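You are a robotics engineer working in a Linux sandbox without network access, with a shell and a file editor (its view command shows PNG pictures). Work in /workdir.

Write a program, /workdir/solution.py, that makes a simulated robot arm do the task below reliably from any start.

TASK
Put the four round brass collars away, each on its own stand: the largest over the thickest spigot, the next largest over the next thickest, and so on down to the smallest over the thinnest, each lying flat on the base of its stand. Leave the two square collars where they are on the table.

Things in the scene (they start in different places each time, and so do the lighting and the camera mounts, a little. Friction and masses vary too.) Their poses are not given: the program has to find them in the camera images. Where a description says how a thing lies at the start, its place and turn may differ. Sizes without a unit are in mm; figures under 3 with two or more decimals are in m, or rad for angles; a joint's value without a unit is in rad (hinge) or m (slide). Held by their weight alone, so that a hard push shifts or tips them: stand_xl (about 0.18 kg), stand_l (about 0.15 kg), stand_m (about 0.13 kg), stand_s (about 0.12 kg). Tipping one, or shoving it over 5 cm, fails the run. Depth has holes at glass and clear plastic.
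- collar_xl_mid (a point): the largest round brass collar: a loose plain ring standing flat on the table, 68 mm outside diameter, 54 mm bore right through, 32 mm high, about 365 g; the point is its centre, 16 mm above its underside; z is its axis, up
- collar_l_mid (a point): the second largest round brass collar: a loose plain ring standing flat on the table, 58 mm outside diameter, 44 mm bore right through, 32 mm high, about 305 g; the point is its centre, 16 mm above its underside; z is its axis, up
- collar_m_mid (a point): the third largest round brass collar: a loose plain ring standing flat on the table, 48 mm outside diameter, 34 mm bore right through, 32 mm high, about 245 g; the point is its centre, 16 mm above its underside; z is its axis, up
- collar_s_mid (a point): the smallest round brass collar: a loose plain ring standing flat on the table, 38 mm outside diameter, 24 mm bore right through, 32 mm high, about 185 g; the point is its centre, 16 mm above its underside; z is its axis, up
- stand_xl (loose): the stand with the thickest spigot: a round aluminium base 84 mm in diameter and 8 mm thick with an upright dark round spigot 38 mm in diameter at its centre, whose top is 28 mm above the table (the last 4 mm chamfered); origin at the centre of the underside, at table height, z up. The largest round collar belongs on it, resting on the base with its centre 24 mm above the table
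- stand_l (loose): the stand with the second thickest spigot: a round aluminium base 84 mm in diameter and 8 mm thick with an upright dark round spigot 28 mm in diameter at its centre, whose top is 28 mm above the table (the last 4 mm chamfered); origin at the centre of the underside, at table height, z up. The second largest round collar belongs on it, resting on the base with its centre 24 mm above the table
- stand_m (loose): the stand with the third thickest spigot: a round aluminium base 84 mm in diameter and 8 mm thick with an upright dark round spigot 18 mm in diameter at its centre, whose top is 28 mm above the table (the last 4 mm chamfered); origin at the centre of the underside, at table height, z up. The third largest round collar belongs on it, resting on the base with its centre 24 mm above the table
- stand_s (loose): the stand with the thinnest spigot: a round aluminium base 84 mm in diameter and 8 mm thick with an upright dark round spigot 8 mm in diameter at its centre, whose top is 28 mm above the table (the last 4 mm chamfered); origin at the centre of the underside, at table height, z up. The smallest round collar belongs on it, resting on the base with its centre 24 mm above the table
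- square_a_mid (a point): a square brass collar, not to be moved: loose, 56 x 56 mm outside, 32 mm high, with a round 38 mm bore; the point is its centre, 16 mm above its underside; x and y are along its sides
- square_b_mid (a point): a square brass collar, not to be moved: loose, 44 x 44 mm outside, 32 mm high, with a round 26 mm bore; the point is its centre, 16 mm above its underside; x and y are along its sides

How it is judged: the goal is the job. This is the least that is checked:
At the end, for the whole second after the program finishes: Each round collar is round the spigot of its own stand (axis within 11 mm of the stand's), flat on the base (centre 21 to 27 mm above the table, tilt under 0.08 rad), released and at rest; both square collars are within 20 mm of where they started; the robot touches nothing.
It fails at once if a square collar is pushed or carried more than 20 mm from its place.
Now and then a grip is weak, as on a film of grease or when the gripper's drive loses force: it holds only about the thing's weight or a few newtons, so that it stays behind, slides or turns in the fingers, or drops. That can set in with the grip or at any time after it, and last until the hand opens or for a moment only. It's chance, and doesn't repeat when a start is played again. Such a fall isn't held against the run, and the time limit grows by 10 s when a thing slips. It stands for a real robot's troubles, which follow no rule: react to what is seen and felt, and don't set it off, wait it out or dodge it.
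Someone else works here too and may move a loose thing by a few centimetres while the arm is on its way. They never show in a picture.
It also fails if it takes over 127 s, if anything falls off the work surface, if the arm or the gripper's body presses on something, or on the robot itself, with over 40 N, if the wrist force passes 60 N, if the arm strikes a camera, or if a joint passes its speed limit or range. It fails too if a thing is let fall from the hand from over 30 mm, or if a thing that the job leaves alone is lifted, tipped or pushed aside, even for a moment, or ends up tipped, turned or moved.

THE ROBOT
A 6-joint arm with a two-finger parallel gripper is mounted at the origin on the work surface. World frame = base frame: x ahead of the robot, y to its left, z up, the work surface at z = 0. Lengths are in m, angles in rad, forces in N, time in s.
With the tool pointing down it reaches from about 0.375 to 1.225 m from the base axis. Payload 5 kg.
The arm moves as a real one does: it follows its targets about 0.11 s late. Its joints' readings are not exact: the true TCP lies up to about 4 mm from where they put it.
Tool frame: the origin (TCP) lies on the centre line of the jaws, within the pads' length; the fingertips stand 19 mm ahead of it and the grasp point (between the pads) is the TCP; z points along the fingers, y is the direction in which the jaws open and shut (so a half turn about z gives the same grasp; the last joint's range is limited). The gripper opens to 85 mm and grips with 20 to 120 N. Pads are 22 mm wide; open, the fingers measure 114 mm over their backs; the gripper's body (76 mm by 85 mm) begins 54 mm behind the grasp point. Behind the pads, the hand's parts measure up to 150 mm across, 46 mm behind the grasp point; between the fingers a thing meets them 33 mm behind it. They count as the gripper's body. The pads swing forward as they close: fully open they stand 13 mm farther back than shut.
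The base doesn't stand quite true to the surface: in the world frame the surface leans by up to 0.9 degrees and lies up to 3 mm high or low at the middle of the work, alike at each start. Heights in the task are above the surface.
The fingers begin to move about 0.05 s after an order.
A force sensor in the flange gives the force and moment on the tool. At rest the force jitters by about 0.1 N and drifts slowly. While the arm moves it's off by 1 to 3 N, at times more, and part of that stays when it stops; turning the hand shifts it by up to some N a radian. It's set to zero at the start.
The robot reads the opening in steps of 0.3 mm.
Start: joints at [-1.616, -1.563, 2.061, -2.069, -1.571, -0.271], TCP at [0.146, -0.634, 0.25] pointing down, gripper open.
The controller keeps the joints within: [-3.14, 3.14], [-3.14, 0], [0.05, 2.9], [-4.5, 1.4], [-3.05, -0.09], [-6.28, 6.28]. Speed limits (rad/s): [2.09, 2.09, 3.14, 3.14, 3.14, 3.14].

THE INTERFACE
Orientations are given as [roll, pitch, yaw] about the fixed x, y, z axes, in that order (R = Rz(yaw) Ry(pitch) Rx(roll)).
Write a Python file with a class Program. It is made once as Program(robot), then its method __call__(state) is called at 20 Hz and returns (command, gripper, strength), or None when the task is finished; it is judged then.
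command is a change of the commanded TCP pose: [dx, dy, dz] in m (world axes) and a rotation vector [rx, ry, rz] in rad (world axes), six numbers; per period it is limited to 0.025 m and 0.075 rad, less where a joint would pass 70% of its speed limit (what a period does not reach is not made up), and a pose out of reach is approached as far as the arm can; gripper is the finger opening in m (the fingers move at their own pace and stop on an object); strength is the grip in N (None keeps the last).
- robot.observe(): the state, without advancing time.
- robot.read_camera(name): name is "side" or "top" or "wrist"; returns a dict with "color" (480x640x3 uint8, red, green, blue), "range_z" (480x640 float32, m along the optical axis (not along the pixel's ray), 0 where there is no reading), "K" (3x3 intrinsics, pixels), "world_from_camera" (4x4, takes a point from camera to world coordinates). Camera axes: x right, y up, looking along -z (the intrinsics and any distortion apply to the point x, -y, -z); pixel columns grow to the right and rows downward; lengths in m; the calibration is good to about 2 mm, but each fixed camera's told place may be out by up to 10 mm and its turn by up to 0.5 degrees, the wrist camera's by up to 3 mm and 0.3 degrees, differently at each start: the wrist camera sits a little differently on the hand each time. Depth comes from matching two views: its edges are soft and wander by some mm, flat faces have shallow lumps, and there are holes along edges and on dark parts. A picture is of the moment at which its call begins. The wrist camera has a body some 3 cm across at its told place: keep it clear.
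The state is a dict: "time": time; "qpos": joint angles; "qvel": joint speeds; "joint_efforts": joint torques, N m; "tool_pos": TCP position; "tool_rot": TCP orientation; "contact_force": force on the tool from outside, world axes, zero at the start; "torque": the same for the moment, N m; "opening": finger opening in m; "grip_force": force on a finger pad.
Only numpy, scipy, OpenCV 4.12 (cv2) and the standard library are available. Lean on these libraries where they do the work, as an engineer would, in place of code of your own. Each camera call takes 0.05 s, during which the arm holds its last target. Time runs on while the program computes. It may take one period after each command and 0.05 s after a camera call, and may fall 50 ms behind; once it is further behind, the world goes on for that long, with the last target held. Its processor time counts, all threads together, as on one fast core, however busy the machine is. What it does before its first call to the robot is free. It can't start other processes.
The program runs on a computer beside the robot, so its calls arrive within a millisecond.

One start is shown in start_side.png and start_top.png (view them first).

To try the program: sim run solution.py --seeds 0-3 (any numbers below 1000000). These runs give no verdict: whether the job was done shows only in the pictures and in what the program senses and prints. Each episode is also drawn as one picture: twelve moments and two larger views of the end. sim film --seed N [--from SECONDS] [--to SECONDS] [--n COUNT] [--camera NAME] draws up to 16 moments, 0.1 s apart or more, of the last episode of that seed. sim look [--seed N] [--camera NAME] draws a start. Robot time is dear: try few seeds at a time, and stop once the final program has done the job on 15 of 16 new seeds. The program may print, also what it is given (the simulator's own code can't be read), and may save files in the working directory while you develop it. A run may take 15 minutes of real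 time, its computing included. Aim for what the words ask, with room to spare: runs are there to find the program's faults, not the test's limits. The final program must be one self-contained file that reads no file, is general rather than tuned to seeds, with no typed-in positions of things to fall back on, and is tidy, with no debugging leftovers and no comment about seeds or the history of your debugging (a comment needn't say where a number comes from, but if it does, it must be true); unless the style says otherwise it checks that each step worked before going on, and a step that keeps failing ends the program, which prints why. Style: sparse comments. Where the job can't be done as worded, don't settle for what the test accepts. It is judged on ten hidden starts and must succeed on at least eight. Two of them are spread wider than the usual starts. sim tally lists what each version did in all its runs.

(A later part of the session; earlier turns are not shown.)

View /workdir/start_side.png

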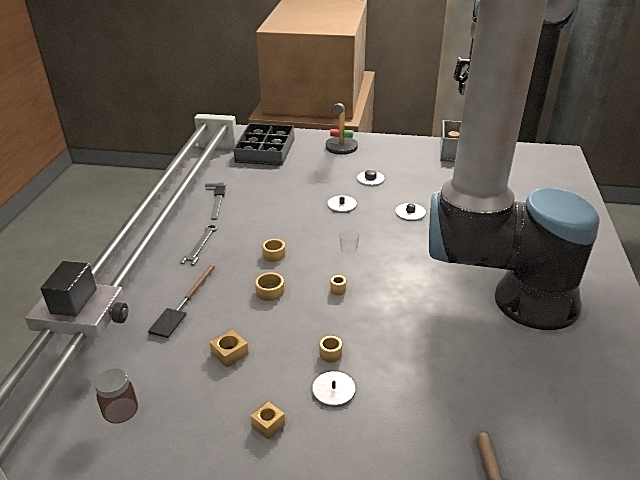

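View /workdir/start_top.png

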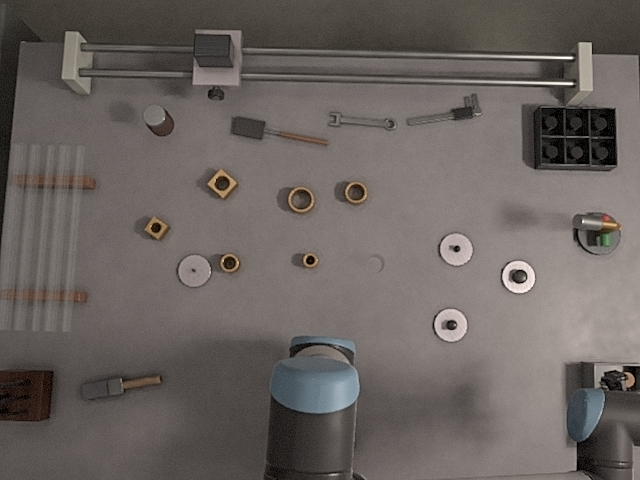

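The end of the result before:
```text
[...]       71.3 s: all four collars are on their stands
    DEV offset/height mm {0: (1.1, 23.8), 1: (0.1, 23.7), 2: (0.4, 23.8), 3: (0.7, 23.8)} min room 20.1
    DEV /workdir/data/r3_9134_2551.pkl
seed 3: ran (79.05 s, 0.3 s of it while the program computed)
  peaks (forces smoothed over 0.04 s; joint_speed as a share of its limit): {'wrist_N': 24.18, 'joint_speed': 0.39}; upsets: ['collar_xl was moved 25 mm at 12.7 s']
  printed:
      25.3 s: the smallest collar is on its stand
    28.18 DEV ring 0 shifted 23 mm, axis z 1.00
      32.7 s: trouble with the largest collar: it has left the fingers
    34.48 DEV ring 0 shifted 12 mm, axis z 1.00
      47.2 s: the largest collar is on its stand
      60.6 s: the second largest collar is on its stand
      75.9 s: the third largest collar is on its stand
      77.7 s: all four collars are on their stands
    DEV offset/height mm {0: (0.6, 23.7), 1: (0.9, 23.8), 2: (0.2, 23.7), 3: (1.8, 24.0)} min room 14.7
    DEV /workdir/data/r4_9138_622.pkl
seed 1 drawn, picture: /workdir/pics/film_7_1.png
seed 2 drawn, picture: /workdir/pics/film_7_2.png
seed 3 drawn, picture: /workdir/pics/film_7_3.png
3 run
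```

```bash
cd /workdir; cat > lg.py <<'EOF'
import pickle,sys,numpy as np,glob
np.set_printoptions(precision=1,suppress=True,linewidth=200)
f=glob.glob(f'data/{sys.argv[1]}_*')[0]
sh,log,ev,H=pickle.load(open(f,'rb'));a,b=map(float,sys.argv[2:4])
rows=[(st['time'],f"{1000*st['tool_pos']} cmdz {1000*p[2]:.1f} yaw {p[3]:.2f} p {p[4]:.2f} F{st['contact_force']} op {1000*st['opening']:.1f} g {st['grip_force']:.1f} h {h}") for st,p,o,h in log]
rows+=[(e[0],f"      {e[1]} {e[2]} {1000*e[3] if e[3] is not None else None} {100*e[4]}") for e in ev]
for t,r in sorted(rows,key=lambda r:r[0]):
    if a<=t<=b: print(f'{t:.2f}',r)
EOF
python3 lg.py r4 29 35; echo; python3 lg.py r4 43.5 46.8
```

```bash
cd /workdir; sim film --seed 3 --from 31.8 --to 33.3 --n 16 --camera wrist
```

```text
29.03 [ 517.8 -317.4  128.9] cmdz 109.4 yaw 1.99 p 0.00 F[-2.7 -4.1  1.1] op 84.9 g 0.0 h None
29.08 [ 517.9 -317.5  123.8] cmdz 100.4 yaw 1.99 p 0.00 F[-2.4 -3.9  1.3] op 84.9 g 0.0 h None
29.13 [ 517.9 -317.5  117.3] cmdz 91.2 yaw 1.99 p 0.00 F[-2.7 -3.5  0.4] op 84.9 g 0.0 h None
29.18 [ 517.9 -317.4  109.4] cmdz 82.2 yaw 1.99 p 0.00 F[-3.2 -3.5 -0.2] op 84.9 g 0.0 h None
29.23 [ 517.9 -317.4  100.9] cmdz 74.0 yaw 1.99 p 0.00 F[-3.  -3.7  0.6] op 84.9 g 0.0 h None
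29.28 [ 517.9 -317.4   92. ] cmdz 67.0 yaw 1.99 p 0.00 F[-2.3 -3.4  1. ] op 84.9 g 0.0 h None
29.33 [ 517.9 -317.3   83.3] cmdz 61.8 yaw 1.99 p 0.00 F[-2.1 -5.   1.5] op 84.9 g 0.0 h None
29.38 [ 517.9 -317.3   75.4] cmdz 58.5 yaw 1.99 p 0.00 F[-2.6 -3.1  0.8] op 84.9 g 0.0 h None
29.43 [ 517.8 -317.2   68.6] cmdz 57.4 yaw 1.99 p 0.00 F[-1.7 -3.  -0.1] op 84.9 g 0.0 h None
29.48 [ 517.7 -317.1   63.4] cmdz 57.4 yaw 1.99 p 0.00 F[-2.5 -2.7 -0.9] op 84.9 g 0.0 h None
29.53 [ 517.7 -317.1   60.1] cmdz 57.4 yaw 1.99 p 0.00 F[-3.3 -3.6 -0.9] op 84.9 g 0.0 h None
29.58 [ 517.7 -317.    58.4] cmdz 57.4 yaw 1.99 p 0.00 F[-2.3 -3.1 -0.6] op 84.9 g 0.0 h None
29.63 [ 517.8 -317.1   57.7] cmdz 57.4 yaw 1.99 p 0.00 F[-2.2 -3.1 -0.3] op 84.9 g 0.0 h None
29.68 [ 517.8 -317.1   57.5] cmdz 57.2 yaw 1.99 p 0.00 F[-2.2 -3.2  0.2] op 84.9 g 0.0 h None
29.68       ring 0 [ 517.8 -317.7   16.4] [ -0.  -1. 100.]
29.78 [ 517.9 -317.2   57.4] cmdz 56.5 yaw 1.99 p 0.00 F[-2.  -3.2  0.4] op 84.9 g 0.0 h None
29.83 [ 517.9 -317.2   57.3] cmdz 55.5 yaw 1.99 p 0.00 F[-2.4 -3.2  0.3] op 84.9 g 0.0 h None
29.88 [ 517.9 -317.3   57. ] cmdz 54.1 yaw 1.99 p 0.00 F[-1.9 -3.3  0.7] op 84.9 g 0.0 h None
29.93 [ 517.9 -317.3   56.3] cmdz 52.3 yaw 1.99 p 0.00 F[-1.7 -3.4  0.8] op 84.9 g 0.0 h None
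29.98 [ 518.  -317.3   55.3] cmdz 50.2 yaw 1.99 p 0.00 F[-2.5 -3.7  0.6] op 84.9 g 0.0 h None
30.03 [ 517.9 -317.3   53.9] cmdz 47.8 yaw 1.99 p 0.00 F[-2.2 -2.8  1.2] op 84.9 g 0.0 h None
30.08 [ 517.9 -317.3   52.2] cmdz 45.2 yaw 1.99 p 0.00 F[-2.5 -2.9  0. ] op 84.9 g 0.0 h None
30.13 [ 517.9 -317.4   50.2] cmdz 42.5 yaw 1.99 p 0.00 F[-2.  -3.6  0.3] op 84.9 g 0.0 h None
30.18 [ 517.9 -317.4   47.9] cmdz 39.7 yaw 1.99 p 0.00 F[-2.6 -3.6  0.4] op 84.9 g 0.0 h None
30.23 [ 517.9 -317.4   45.3] cmdz 36.8 yaw 1.99 p 0.00 F[-2.9 -3.6  0.8] op 84.9 g 0.0 h None
30.28 [ 517.9 -317.4   42.7] cmdz 34.0 yaw 1.99 p 0.00 F[-3.1 -4.   0.6] op 84.9 g 0.0 h None
30.33 [ 517.9 -317.5   39.9] cmdz 31.2 yaw 1.99 p 0.00 F[-3.  -4.2 -0.3] op 84.9 g 0.0 h None
30.38 [ 517.9 -317.5   37.1] cmdz 28.7 yaw 1.99 p 0.00 F[-2.7 -4.   0.1] op 84.9 g 0.0 h None
30.43 [ 517.9 -317.5   34.3] cmdz 26.3 yaw 1.99 p 0.00 F[-1.4 -4.4 -0.5] op 84.9 g 0.0 h None
30.48 [ 517.9 -317.5   31.6] cmdz 24.2 yaw 1.99 p 0.00 F[-2.6 -4.2 -0.8] op 84.9 g 0.0 h None
30.53 [ 517.8 -317.5   29. ] cmdz 22.4 yaw 1.99 p 0.00 F[-2.7 -4.  -0.5] op 84.9 g 0.0 h None
30.58 [ 517.8 -317.6   26.6] cmdz 21.0 yaw 1.99 p 0.00 F[-2.3 -4.1  0.1] op 84.9 g 0.0 h None
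30.63 [ 517.8 -317.6   24.6] cmdz 19.9 yaw 1.99 p 0.00 F[-2.1 -3.8  0.5] op 84.9 g 0.0 h None
30.68 [ 517.8 -317.6   22.8] cmdz 19.3 yaw 1.99 p 0.00 F[-2.2 -3.3 -0. ] op 84.9 g 0.0 h None
30.73 [ 517.8 -317.6   21.3] cmdz 19.1 yaw 1.99 p 0.00 F[-2.  -3.7  0.5] op 84.9 g 0.0 h None
30.78 [ 517.8 -317.6   20.3] cmdz 19.1 yaw 1.99 p 0.00 F[-2.3 -3.2  0.6] op 84.9 g 0.0 h None
30.83 [ 517.8 -317.6   19.6] cmdz 19.1 yaw 1.99 p 0.00 F[-2.8 -3.2  0.7] op 84.9 g 0.0 h None
30.88 [ 517.8 -317.6   19.3] cmdz 19.1 yaw 1.99 p 0.00 F[-2.3 -3.5  0.5] op 84.9 g 0.0 h None
30.93 [ 517.8 -317.6   19.1] cmdz 19.1 yaw 1.99 p 0.00 F[-2.6 -3.3  0.4] op 84.9 g 0.0 h None
30.93       ring 0 [ 517.9 -317.9   16.3] [ -0.2  -1.  100. ]
31.03 [ 517.8 -317.7   19.1] cmdz 19.1 yaw 1.99 p 0.00 F[-2.7 -3.1  0.8] op 84.9 g 0.0 h None
31.08 [ 517.8 -317.7   19.1] cmdz 19.1 yaw 1.99 p 0.00 F[-2.5 -3.4  0.4] op 79.4 g 0.0 h None
31.13 [ 517.8 -317.7   19.1] cmdz 19.1 yaw 1.99 p 0.00 F[-2.4 -3.4  0.7] op 72.9 g 0.0 h None
31.18 [ 518.  -318.    19.4] cmdz 19.1 yaw 1.99 p 0.00 F[-5.5 -0.1 34.4] op 66.9 g 81.6 h None
31.23 [ 518.4 -318.4   19.9] cmdz 19.1 yaw 1.99 p 0.00 F[-3.3 -2.  16.2] op 66.6 g 84.9 h None
31.28 [ 518.4 -318.4   19.9] cmdz 19.1 yaw 1.99 p 0.00 F[-3.7 -2.1 16.1] op 66.6 g 84.9 h None
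31.33 [ 518.4 -318.4   19.9] cmdz 19.6 yaw 1.99 p 0.00 F[-3.3 -2.1 15.7] op 66.6 g 84.9 h 0
31.33       hand True [-0.3  0.1  3.7] [  -1.3   -0.4 -100. ]
31.43 [ 518.4 -318.4   19.9] cmdz 21.0 yaw 1.99 p 0.00 F[-2.7 -2.6 13.8] op 66.6 g 85.0 h 0
31.48 [ 518.4 -318.3   20. ] cmdz 23.0 yaw 1.99 p 0.00 F[-1.1 -4.4  4.6] op 66.6 g 87.4 h 0
31.53 [ 518.  -317.9   20.3] cmdz 25.2 yaw 1.99 p 0.00 F[-2.7 -2.4 -3.8] op 66.4 g 89.5 h 0
31.58 [ 517.7 -317.6   21.2] cmdz 27.2 yaw 1.99 p 0.00 F[-2.5 -3.5 -3.3] op 66.4 g 89.5 h 0
31.63 [ 517.6 -317.5   22.9] cmdz 28.6 yaw 1.99 p 0.00 F[-2.2 -2.9 -4. ] op 66.4 g 89.5 h 0
31.68 [ 517.6 -317.5   24.8] cmdz 29.1 yaw 1.99 p 0.00 F[-2.4 -3.  -3.7] op 66.4 g 89.5 h 0
31.73 [ 517.7 -317.5   26.5] cmdz 29.1 yaw 1.99 p 0.00 F[-2.6 -4.  -3.5] op 66.4 g 89.5 h 0
31.78 [ 517.7 -317.5   27.8] cmdz 29.1 yaw 1.99 p 0.00 F[-2.4 -3.4 -3.5] op 66.4 g 89.5 h 0
31.83 [ 517.7 -317.6   28.5] cmdz 29.1 yaw 1.99 p 0.00 F[-2.3 -3.4 -4. ] op 66.4 g 89.5 h 0
31.88 [ 517.7 -317.5   28.8] cmdz 30.4 yaw 1.99 p 0.00 F[-2.6 -3.3 -3.7] op 66.4 g 89.5 h 0
31.88       hand True [-0.3  0.2  3.8] [  -0.9   -0.7 -100. ]
31.88       plan 0 [ 465.4  199.8   31.3 1989.7    0. ] 3.014338192682745
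31.98 [ 517.7 -317.5   28.9] cmdz 34.4 yaw 1.99 p 0.00 F[-2.2 -3.4 -4.1] op 66.4 g 89.5 h 0
32.03 [ 517.6 -317.4   29.5] cmdz 40.5 yaw 1.99 p 0.00 F[-2.4 -4.2 -4.5] op 66.4 g 89.5 h 0
32.08 [ 517.5 -317.4   31.4] cmdz 47.9 yaw 1.99 p 0.00 F[-2.8 -3.8 -5.8] op 66.4 g 89.5 h 0
32.13 [ 517.4 -317.3   35.2] cmdz 55.8 yaw 1.99 p 0.00 F[-2.5 -4.1 -4.6] op 66.4 g 89.5 h 0
32.18 [ 517.5 -317.3   40.7] cmdz 63.2 yaw 1.99 p 0.00 F[-3.4 -2.8 -4.8] op 66.4 g 89.5 h 0
32.18       hand True [-0.3  0.2  3.8] [  -1.    -0.7 -100. ]
32.28 [ 517.8 -317.7   52.3] cmdz 69.3 yaw 1.99 p 0.00 F[-1.7 -3.3 -3.7] op 66.4 g 89.5 h 0
32.33 [ 517.7 -317.5   57.1] cmdz 73.3 yaw 1.99 p 0.00 F[-2.6 -3.9 -5.2] op 66.4 g 89.5 h 0
32.38 [ 517.7 -317.5   62.6] cmdz 74.6 yaw 1.99 p 0.00 F[-3.3 -3.8 -3.9] op 66.4 g 89.5 h 0
32.43 [ 517.8 -317.6   67.7] cmdz 74.6 yaw 1.99 p 0.00 F[-2.4 -9.1 -0. ] op 65.3 g 58.4 h 0
32.48 [ 517.9 -317.7   71.4] cmdz 74.6 yaw 1.99 p 0.00 F[-2.6 -4.2 -3.4] op 65.3 g 40.3 h 0
32.53 [ 518.  -317.5   73.3] cmdz 74.6 yaw 1.99 p 0.00 F[-3.3 -4.2 -3. ] op 65.3 g 35.8 h 0
32.58 [ 518.3 -317.1   74.1] cmdz 74.7 yaw 1.99 p 0.00 F[-2.6 -4.2 -3.6] op 65.3 g 30.7 h 0
32.63 [ 519.  -316.3   74.4] cmdz 74.7 yaw 1.99 p 0.00 F[-2.6 -4.1 -1.4] op 65.3 g 14.7 h 0
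32.68 [ 520.3 -315.    74.6] cmdz 74.7 yaw 1.99 p 0.00 F[-1.9 -4.1  0.6] op 58.2 g 0.0 h 0
32.73 [ 521.8 -313.4   74.7] cmdz 74.7 yaw 1.99 p 0.00 F[-2.1 -3.1 -0.2] op 53.3 g 0.0 h 0
32.78 [ 522.9 -312.1   74.7] cmdz 74.7 yaw 1.99 p 0.00 F[-2.6 -3.2  0.2] op 53.0 g 0.0 h 0
32.83 [ 523.4 -311.5   74.7] cmdz 74.7 yaw 1.99 p 0.00 F[-2.9 -3.3 -0.2] op 53.0 g 0.0 h 0
32.88 [ 523.7 -311.3   74.7] cmdz 74.7 yaw 1.99 p 0.00 F[-2.7 -3.7 -0.5] op 53.0 g 0.0 h 0
32.93 [ 523.8 -311.2   74.7] cmdz 74.7 yaw 1.99 p 0.00 F[-2.4 -3.7 -0.4] op 53.0 g 0.0 h 0
32.98 [ 523.8 -311.1   74.7] cmdz 74.7 yaw 1.99 p 0.00 F[-2.7 -3.7 -0.5] op 53.0 g 0.0 h 0
33.03 [ 523.8 -311.1   74.7] cmdz 74.7 yaw 1.99 p 0.00 F[-2.8 -3.8 -0.5] op 53.0 g 0.0 h None
33.08 [ 523.8 -311.1   74.7] cmdz 74.7 yaw 1.99 p 0.00 F[-2.5 -3.8 -0. ] op 53.0 g 0.0 h None
33.13 [ 523.8 -311.1   74.7] cmdz 74.7 yaw 1.99 p 0.00 F[-2.2 -3.4 -0.2] op 58.8 g 0.0 h None
33.18 [ 523.8 -311.1   74.7] cmdz 74.7 yaw 1.99 p 0.00 F[-2.5 -3.5 -0.2] op 66.1 g 0.0 h None
33.23 [ 523.8 -311.1   74.7] cmdz 74.7 yaw 1.99 p 0.00 F[-2.6 -4.   0.1] op 72.9 g 0.0 h None
33.28 [ 523.8 -311.1   74.7] cmdz 74.7 yaw 1.99 p 0.00 F[-2.4 -3.6 -0.1] op 79.7 g 0.0 h None
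33.33 [ 523.8 -311.1   74.7] cmdz 75.8 yaw 1.99 p 0.00 F[-2.5 -3.8 -0.2] op 81.9 g 0.0 h None
33.38 [ 523.8 -311.1   74.7] cmdz 79.0 yaw 1.99 p 0.00 F[-2.7 -3.7 -0.5] op 81.9 g 0.0 h None
33.43 [ 523.7 -311.1   75.2] cmdz 83.9 yaw 1.99 p 0.00 F[-2.5 -3.8 -1.3] op 81.9 g 0.0 h None
33.48 [ 523.7 -311.    76.7] cmdz 90.2 yaw 1.99 p 0.00 F[-3.5 -4.1 -1.4] op 81.9 g 0.0 h None
33.53 [ 523.6 -311.    79.8] cmdz 97.2 yaw 1.99 p 0.00 F[-2.3 -4.4 -0.6] op 81.9 g 0.0 h None
33.58 [ 523.6 -311.    84.4] cmdz 104.1 yaw 1.99 p 0.00 F[-2.  -3.8 -1.1] op 81.9 g 0.0 h None
33.63 [ 523.7 -311.    90.2] cmdz 110.4 yaw 1.99 p 0.00 F[-2.4 -2.4 -2.1] op 81.9 g 0.0 h None
33.68 [ 523.8 -311.1   96.7] cmdz 115.4 yaw 1.99 p 0.00 F[-2.  -2.2 -1.7] op 81.9 g 0.0 h None
33.73 [ 523.8 -311.2  103.2] cmdz 118.6 yaw 1.99 p 0.00 F[-1.6 -2.8  0.1] op 81.9 g 0.0 h None
33.78 [ 523.9 -311.2  109.2] cmdz 119.7 yaw 1.99 p 0.00 F[-1.9 -2.9  0.2] op 81.9 g 0.0 h None
33.83 [ 524.  -311.3  114. ] cmdz 120.9 yaw 1.99 p 0.00 F[-2.5 -2.3  1.2] op 81.9 g 0.0 h None
33.88 [ 524.  -311.3  117.2] cmdz 124.5 yaw 1.99 p 0.00 F[-2.8 -3.  -0.4] op 81.9 g 0.0 h None
33.93 [ 524.  -311.3  119.3] cmdz 129.9 yaw 1.99 p 0.00 F[-2.9 -3.1 -1.2] op 81.9 g 0.0 h None
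33.98 [ 523.8 -311.1  121.6] cmdz 136.5 yaw 1.99 p 0.00 F[-3.  -3.5 -1.4] op 81.9 g 0.0 h None
34.03 [ 523.8 -311.1  125.2] cmdz 143.6 yaw 1.99 p 0.00 F[-2.3 -4.2 -1.1] op 81.9 g 0.0 h None
34.08 [ 523.8 -311.1  130.3] cmdz 150.3 yaw 1.99 p 0.00 F[-1.3 -4.1 -1.5] op 81.9 g 0.0 h None
34.13 [ 523.8 -311.1  136.4] cmdz 155.7 yaw 1.99 p 0.00 F[-2.4 -4.2 -1. ] op 81.9 g 0.0 h None
34.18 [ 524.  -311.2  142.9] cmdz 159.3 yaw 1.99 p 0.00 F[-1.9 -4.2  0.2] op 81.9 g 0.0 h None
34.23 [ 524.1 -311.3  149.1] cmdz 160.5 yaw 1.99 p 0.00 F[-2.5 -3.4 -0.4] op 81.9 g 0.0 h None
34.28 [ 524.2 -311.5  154.3] cmdz 160.5 yaw 1.99 p 0.00 F[-2.3 -3.6  0.1] op 81.9 g 0.0 h None
34.33 [ 524.3 -311.5  157.7] cmdz 160.5 yaw 1.99 p 0.00 F[-1.6 -3.1  0.4] op 81.9 g 0.0 h None
34.38 [ 524.3 -311.5  159.5] cmdz 160.5 yaw 1.99 p 0.00 F[-2.9 -3.3 -0.3] op 81.9 g 0.0 h None
34.43 [ 524.3 -311.5  160.2] cmdz 160.5 yaw 1.99 p 0.00 F[-3.  -3.5 -0.3] op 81.9 g 0.0 h None
34.48 [ 524.2 -311.4  160.4] cmdz 159.2 yaw 1.99 p 0.00 F[-2.4 -3.1 -0.6] op 81.9 g 0.0 h None
34.48       ring 0 [ 519.7 -322.2   16.3] [  0.2  -1.2 100. ]
34.48       plan 0 [ 519.7 -322.2   19.  1989.7    0. ] 4.0575429885455385
34.64 [ 524.1 -311.4  160.5] cmdz 155.5 yaw 1.99 p 0.00 F[-2.4 -3.3 -0.5] op 81.9 g 0.0 h None
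34.69 [ 524.  -311.7  160. ] cmdz 150.2 yaw 1.99 p 0.00 F[-2.3 -3.2  0.3] op 84.9 g 0.0 h None
34.74 [ 523.8 -312.5  158.2] cmdz 144.3 yaw 1.99 p 0.00 F[-2.1 -3.1  0.3] op 84.9 g 0.0 h None
34.79 [ 523.3 -314.   154.8] cmdz 139.0 yaw 1.99 p 0.00 F[-2.5 -2.8  0.6] op 84.9 g 0.0 h None
34.84 [ 522.5 -315.8  150. ] cmdz 135.3 yaw 1.99 p 0.00 F[-2.4 -2.9  0.7] op 84.9 g 0.0 h None
34.89 [ 521.6 -317.8  144.9] cmdz 134.0 yaw 1.99 p 0.00 F[-1.3 -2.5  1.2] op 84.9 g 0.0 h None
34.94 [ 520.8 -319.6  140.2] cmdz 134.0 yaw 1.99 p 0.00 F[-1.9 -3.4  0.1] op 84.9 g 0.0 h None
34.99 [ 520.1 -320.8  136.9] cmdz 134.0 yaw 1.99 p 0.00 F[-2.1 -3.5 -1.1] op 84.9 g 0.0 h None

43.54 [465.3 199.6  76.9] cmdz 69.3 yaw 1.99 p 0.00 F[-2.1 -3.2 -2.1] op 65.6 g 48.4 h 0
43.59 [465.5 199.5  75.3] cmdz 66.1 yaw 1.99 p 0.00 F[-1.9 -3.7 -2. ] op 65.6 g 48.4 h 0
43.64 [465.6 199.4  72.6] cmdz 64.9 yaw 1.99 p 0.00 F[-1.9 -3.8 -2.7] op 65.6 g 48.4 h 0
43.69 [465.7 199.2  69.6] cmdz 64.9 yaw 1.99 p 0.00 F[-2.9 -3.8 -3.8] op 65.6 g 48.5 h 0
43.74 [465.7 199.   67.2] cmdz 64.9 yaw 1.99 p 0.00 F[-2.7 -3.3 -3.2] op 65.6 g 48.5 h 0
43.79 [465.7 198.9  65.7] cmdz 64.9 yaw 1.99 p 0.00 F[-2.9 -3.5 -2.9] op 65.6 g 48.5 h 0
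43.84 [465.7 198.8  65.1] cmdz 64.9 yaw 1.99 p 0.00 F[-2.7 -3.5 -3.5] op 65.6 g 48.5 h 0
43.89 [465.7 198.8  64.8] cmdz 64.8 yaw 1.99 p 0.00 F[-2.8 -3.  -2.9] op 65.6 g 48.4 h 0
43.89       hand True [-0.2  0.1  3.5] [  -0.8    0.2 -100. ]
43.99 [465.8 198.8  64.7] cmdz 64.2 yaw 1.99 p 0.00 F[-3.2 -3.6 -2.7] op 65.6 g 48.4 h 0
44.04 [465.8 198.8  64.7] cmdz 63.3 yaw 1.99 p 0.00 F[-2.5 -3.4 -2.8] op 65.6 g 48.4 h 0
44.09 [465.9 198.8  64.4] cmdz 62.1 yaw 1.99 p 0.00 F[-2.9 -3.2 -3.1] op 65.6 g 48.4 h 0
44.14 [465.9 198.8  63.8] cmdz 60.5 yaw 1.99 p 0.00 F[-2.8 -3.  -2.8] op 65.6 g 48.4 h 0
44.19 [465.9 198.8  63. ] cmdz 58.7 yaw 1.99 p 0.00 F[-2.6 -3.  -2.8] op 65.6 g 48.4 h 0
44.24 [465.9 198.8  61.8] cmdz 56.7 yaw 1.99 p 0.00 F[-3.  -3.3 -2.6] op 65.6 g 48.4 h 0
44.29 [465.9 198.8  60.3] cmdz 54.5 yaw 1.99 p 0.00 F[-2.5 -3.3 -2.8] op 65.6 g 48.4 h 0
44.34 [465.9 198.8  58.5] cmdz 52.1 yaw 1.99 p 0.00 F[-2.1 -3.1 -2.6] op 65.6 g 48.4 h 0
44.39 [465.9 198.8  56.5] cmdz 49.7 yaw 1.99 p 0.00 F[-1.9 -2.9 -2.6] op 65.6 g 48.4 h 0
44.44 [465.9 198.8  54.4] cmdz 47.2 yaw 1.99 p 0.00 F[-2.6 -3.8 -2.8] op 65.6 g 48.4 h 0
44.49 [465.9 198.8  52. ] cmdz 44.8 yaw 1.99 p 0.00 F[-2.3 -2.9 -3. ] op 65.6 g 48.4 h 0
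44.54 [465.9 198.8  49.6] cmdz 42.4 yaw 1.99 p 0.00 F[-3.2 -3.1 -3.3] op 65.6 g 48.4 h 0
44.59 [466.  198.7  47.2] cmdz 40.2 yaw 1.99 p 0.00 F[-2.3 -3.4 -2.7] op 65.6 g 48.4 h 0
44.64 [466.  198.7  44.8] cmdz 38.2 yaw 1.99 p 0.00 F[-1.9 -3.2 -3.2] op 65.6 g 48.4 h 0
44.69 [466.  198.7  42.5] cmdz 36.3 yaw 1.99 p 0.00 F[-2.6 -3.5 -3.7] op 65.6 g 48.4 h 0
44.74 [466.  198.7  40.4] cmdz 34.8 yaw 1.99 p 0.00 F[-2.7 -3.8 -2.7] op 65.6 g 48.4 h 0
44.79 [466.  198.7  38.3] cmdz 33.6 yaw 1.99 p 0.00 F[-2.2 -3.5 -3.1] op 65.6 g 48.4 h 0
44.84 [466.  198.7  36.5] cmdz 32.7 yaw 1.99 p 0.00 F[-2.5 -3.8 -3.3] op 65.6 g 48.4 h 0
44.89 [466.  198.7  35. ] cmdz 32.1 yaw 1.99 p 0.00 F[-2.5 -3.9 -3.3] op 65.6 g 48.4 h 0
44.94 [466.  198.7  33.7] cmdz 31.9 yaw 1.99 p 0.00 F[-2.9 -3.8 -3.4] op 65.6 g 48.4 h 0
44.99 [466.  198.7  32.8] cmdz 31.9 yaw 1.99 p 0.00 F[-2.8 -3.2 -3.1] op 65.6 g 48.4 h 0
45.04 [466.  198.7  32.2] cmdz 31.9 yaw 1.99 p 0.00 F[-2.9 -3.2 -3.2] op 65.6 g 48.4 h 0
45.09 [466.  198.7  31.9] cmdz 31.9 yaw 1.99 p 0.00 F[-2.5 -3.7 -3.2] op 65.6 g 48.4 h 0
45.14 [466.  198.7  31.8] cmdz 31.6 yaw 1.99 p 0.00 F[-2.2 -3.2 -3.3] op 65.6 g 48.4 h 0
45.19 [466.  198.7  31.8] cmdz 31.3 yaw 1.99 p 0.00 F[-2.5 -3.4 -3. ] op 65.6 g 48.4 h 0
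45.24 [466.  198.7  31.7] cmdz 31.0 yaw 1.99 p 0.00 F[-2.6 -3.7 -2.7] op 65.6 g 48.4 h 0
45.29 [466.  198.7  31.5] cmdz 30.7 yaw 1.99 p 0.00 F[-2.5 -3.7 -2.8] op 65.6 g 48.4 h 0
45.34 [466.  198.7  31.2] cmdz 30.4 yaw 1.99 p 0.00 F[-3.3 -3.3 -2.9] op 65.6 g 48.4 h 0
45.39 [466.  198.7  30.9] cmdz 30.1 yaw 1.99 p 0.00 F[-2.4 -3.2 -2.9] op 65.6 g 48.4 h 0
45.44 [466.  198.7  30.6] cmdz 29.8 yaw 1.99 p 0.00 F[-2.3 -3.1 -3.4] op 65.6 g 48.4 h 0
45.49 [466.  198.7  30.3] cmdz 29.5 yaw 1.99 p 0.00 F[-2.6 -3.2 -2.9] op 65.6 g 48.4 h 0
45.54 [466.  198.7  30. ] cmdz 29.2 yaw 1.99 p 0.00 F[-2.6 -3.8 -2.8] op 65.6 g 48.4 h 0
45.59 [466.  198.7  29.7] cmdz 29.7 yaw 1.99 p 0.00 F[-4.6 -3.1  3.1] op 65.6 g 46.7 h 0
45.64 [466.2 198.7  29.6] cmdz 29.7 yaw 1.99 p 0.00 F[-4.6 -3.5  5. ] op 65.6 g 46.4 h None
45.69 [466.2 198.7  29.6] cmdz 29.7 yaw 1.99 p 0.00 F[-2.1 -3.2 -0.4] op 65.6 g 45.7 h None
45.74 [466.1 198.7  29.6] cmdz 29.7 yaw 1.99 p 0.00 F[-3.1 -3.   0.1] op 71.3 g 0.0 h None
45.79 [466.1 198.7  29.7] cmdz 29.7 yaw 1.99 p 0.00 F[-2.4 -3.2 -0.2] op 78.1 g 0.0 h None
45.84 [466.  198.7  29.7] cmdz 30.8 yaw 1.99 p 0.00 F[-2.7 -3.2 -0.3] op 81.9 g 0.0 h None
45.89 [466.  198.7  29.7] cmdz 34.0 yaw 1.99 p 0.00 F[-2.8 -3.  -0.2] op 81.9 g 0.0 h None
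45.94 [465.9 198.7  30.2] cmdz 39.0 yaw 1.99 p 0.00 F[-3.  -3.1 -0.8] op 81.9 g 0.0 h None
45.99 [465.9 198.6  31.8] cmdz 45.3 yaw 1.99 p 0.00 F[-2.9 -3.2 -1.1] op 81.9 g 0.0 h None
46.04 [465.8 198.6  34.9] cmdz 52.2 yaw 1.99 p 0.00 F[-2.3 -3.3 -0.6] op 81.9 g 0.0 h None
46.09 [465.8 198.6  39.5] cmdz 59.2 yaw 1.99 p 0.00 F[-4.2 -1.7 -2.4] op 81.9 g 0.0 h None
46.14 [465.9 198.6  45.3] cmdz 65.4 yaw 1.99 p 0.00 F[-2.7 -3.1 -1.8] op 81.9 g 0.0 h None
46.19 [466.  198.7  51.7] cmdz 70.4 yaw 1.99 p 0.00 F[-1.9 -2.8 -0.9] op 81.9 g 0.0 h None
46.24 [466.1 198.7  58.3] cmdz 73.6 yaw 1.99 p 0.00 F[-3.  -2.7  0.5] op 81.9 g 0.0 h None
46.29 [466.2 198.7  64.2] cmdz 74.7 yaw 1.99 p 0.00 F[-2.2 -4.1  0.2] op 81.9 g 0.0 h None
46.34 [466.3 198.7  68.9] cmdz 76.2 yaw 1.99 p 0.00 F[-3.1 -2.7  0.7] op 81.9 g 0.0 h None
46.39 [466.3 198.7  72.2] cmdz 80.6 yaw 1.99 p 0.00 F[-2.7 -2.6  0.4] op 81.9 g 0.0 h None
46.44 [466.2 198.7  74.4] cmdz 87.6 yaw 1.99 p 0.00 F[-2.6 -3.5 -1.3] op 81.9 g 0.0 h None
46.49 [466.  198.7  77.2] cmdz 96.6 yaw 1.99 p 0.00 F[-2.2 -3.  -1.5] op 81.9 g 0.0 h None
46.54 [465.9 198.6  81.7] cmdz 107.2 yaw 1.99 p 0.00 F[-2.8 -3.7 -3.5] op 81.9 g 0.0 h None
46.59 [465.9 198.6  88.4] cmdz 118.6 yaw 1.99 p 0.00 F[-2.4 -3.1 -3. ] op 81.9 g 0.0 h None
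46.64 [466.  198.6  96.9] cmdz 129.9 yaw 1.99 p 0.00 F[-4.  -3.6 -1.6] op 81.9 g 0.0 h None
46.69 [466.1 198.6 106.9] cmdz 140.5 yaw 1.99 p 0.00 F[-2.9 -3.5 -2.4] op 81.9 g 0.0 h None
46.74 [466.3 198.6 117.7] cmdz 149.6 yaw 1.99 p 0.00 F[-3.3 -2.8  0.6] op 81.9 g 0.0 h None
46.79 [466.5 198.6 128.6] cmdz 156.5 yaw 1.99 p 0.00 F[-3.1 -2.5  0.7] op 81.9 g 0.0 h None
```

```text
picture: /workdir/pics/part_0_3.png
```

View /workdir/pics/part_0_3.png

```bash
cd /workdir; cat > gr.py <<'EOF'
import pickle,sys,numpy as np,glob
for a in sys.argv[1:]:
    sh,log,ev,H=pickle.load(open(glob.glob(f'data/{a}_*')[0],'rb'))
    i=1
    while i<len(log):
        if log[i][3] is not None and log[i-1][3] is None:
            j=i
            while j<len(log) and log[j][3] is not None: j+=1
            F0=log[i-8][0]['contact_force']
            pk=max(np.linalg.norm(l[0]['contact_force']-F0) for l in log[i-8:i])
            g=[l[0]['grip_force'] for l in log[i:j]];o=[1000*l[0]['opening'] for l in log[i:j]]
            print(a,log[i][3],f"t {log[i][0]['time']:.1f}-{log[j-1][0]['time']:.1f} closepeak {pk:.0f} steady {np.linalg.norm(log[i][0]['contact_force']-F0):.0f} grip",np.round(g[::max(1,len(g)//10)]),np.round(min(g)),'open',round(max(o),1),round(min(o),1))
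        i+=1
EOF
python3 gr.py r2 r3 r4
```

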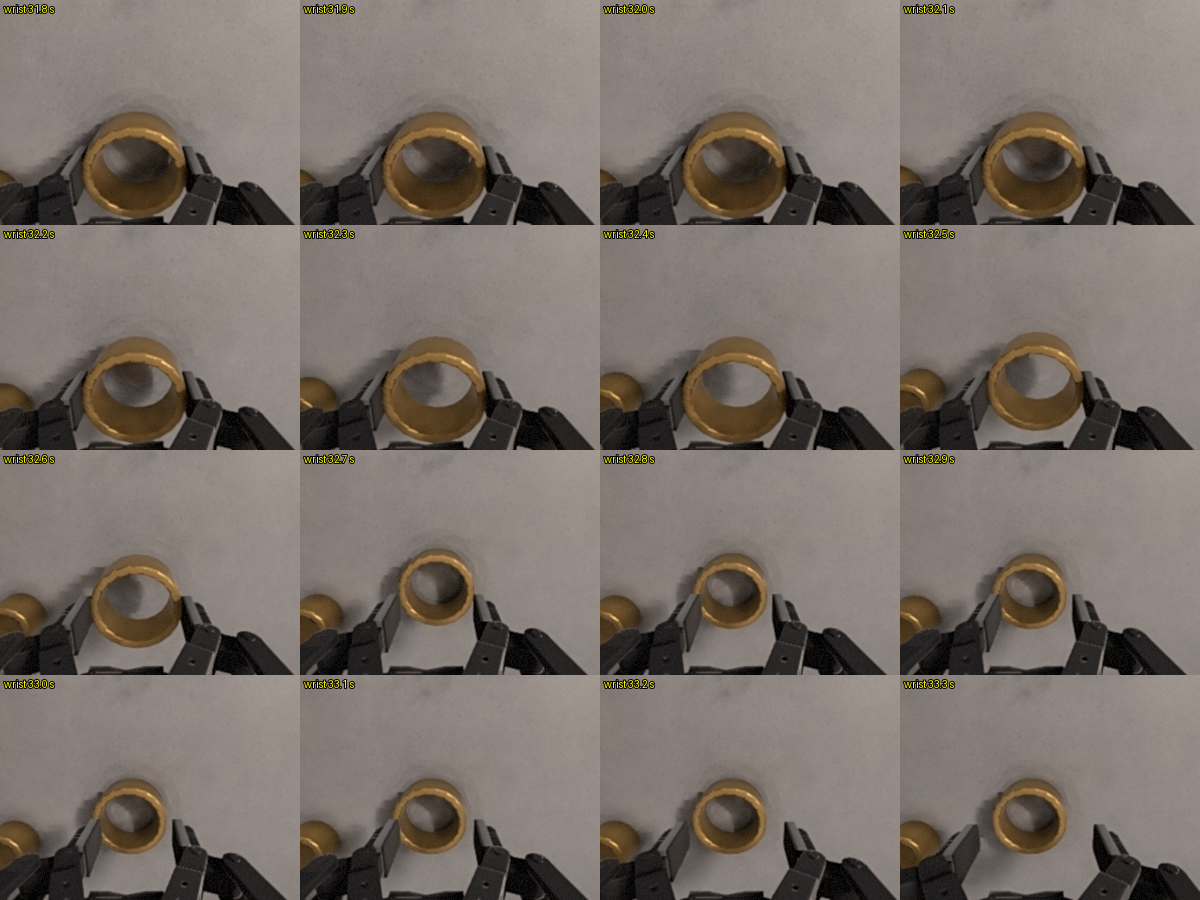

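```text
r2 1 t 15.1-20.6 closepeak 63 steady 12 grip [82. 85. 85. 85. 85. 85. 85. 85. 85. 85. 85.] 82.0 open 55.8 55.8
r2 3 t 25.8-31.1 closepeak 35 steady 5 grip [80. 80. 80. 80. 80. 80. 80. 80. 80. 80. 80.] 80.0 open 35.1 35.1
r2 0 t 36.5-40.8 closepeak 37 steady 13 grip [86. 89. 89. 89. 89. 89. 89. 89. 89. 89. 90.] 86.0 open 65.0 65.0
r2 2 t 47.2-52.3 closepeak 55 steady 7 grip [82. 82. 82. 82. 82. 82. 82. 82. 82. 82. 82.] 82.0 open 45.4 45.4
r3 1 t 14.2-22.0 closepeak 27 steady 11 grip [83. 39. 39. 39. 39. 39. 39. 39. 39. 39. 39.] 39.0 open 56.6 55.5
r3 3 t 27.1-36.5 closepeak 32 steady 5 grip [80. 80. 80. 80. 80. 80. 80. 80. 80. 80. 80.] 80.0 open 35.1 35.1
r3 2 t 41.9-49.9 closepeak 53 steady 11 grip [80. 82. 82. 82. 82. 82. 82. 82. 82. 82. 82.] 80.0 open 45.7 45.7
r3 0 t 57.0-61.6 closepeak 48 steady 12 grip [86. 89. 89. 89. 90. 90. 90. 90. 90. 90. 90.] 86.0 open 66.1 65.8
r4 3 t 15.9-23.7 closepeak 25 steady 9 grip [79. 80. 80. 80. 80. 80. 80. 80. 80. 80. 80.] 79.0 open 36.2 36.2
r4 0 t 31.3-33.0 closepeak 34 steady 15 grip [85. 89. 89. 89. 90. 90. 90. 36.  0.  0.  0.] 0.0 open 66.6 53.0
r4 0 t 37.7-45.6 closepeak 54 steady 9 grip [90. 89. 89. 89. 89. 89. 48. 48. 48. 48. 48.] 47.0 open 65.6 64.7
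r4 1 t 52.3-59.0 closepeak 45 steady 18 grip [81. 85. 85. 85. 85. 85. 85. 85. 85. 85.] 81.0 open 56.6 56.6
r4 2 t 65.5-74.3 closepeak 40 steady 10 grip [80. 82. 82. 82. 82. 82. 82. 82. 82. 82. 82.] 80.0 open 46.0 46.0
```

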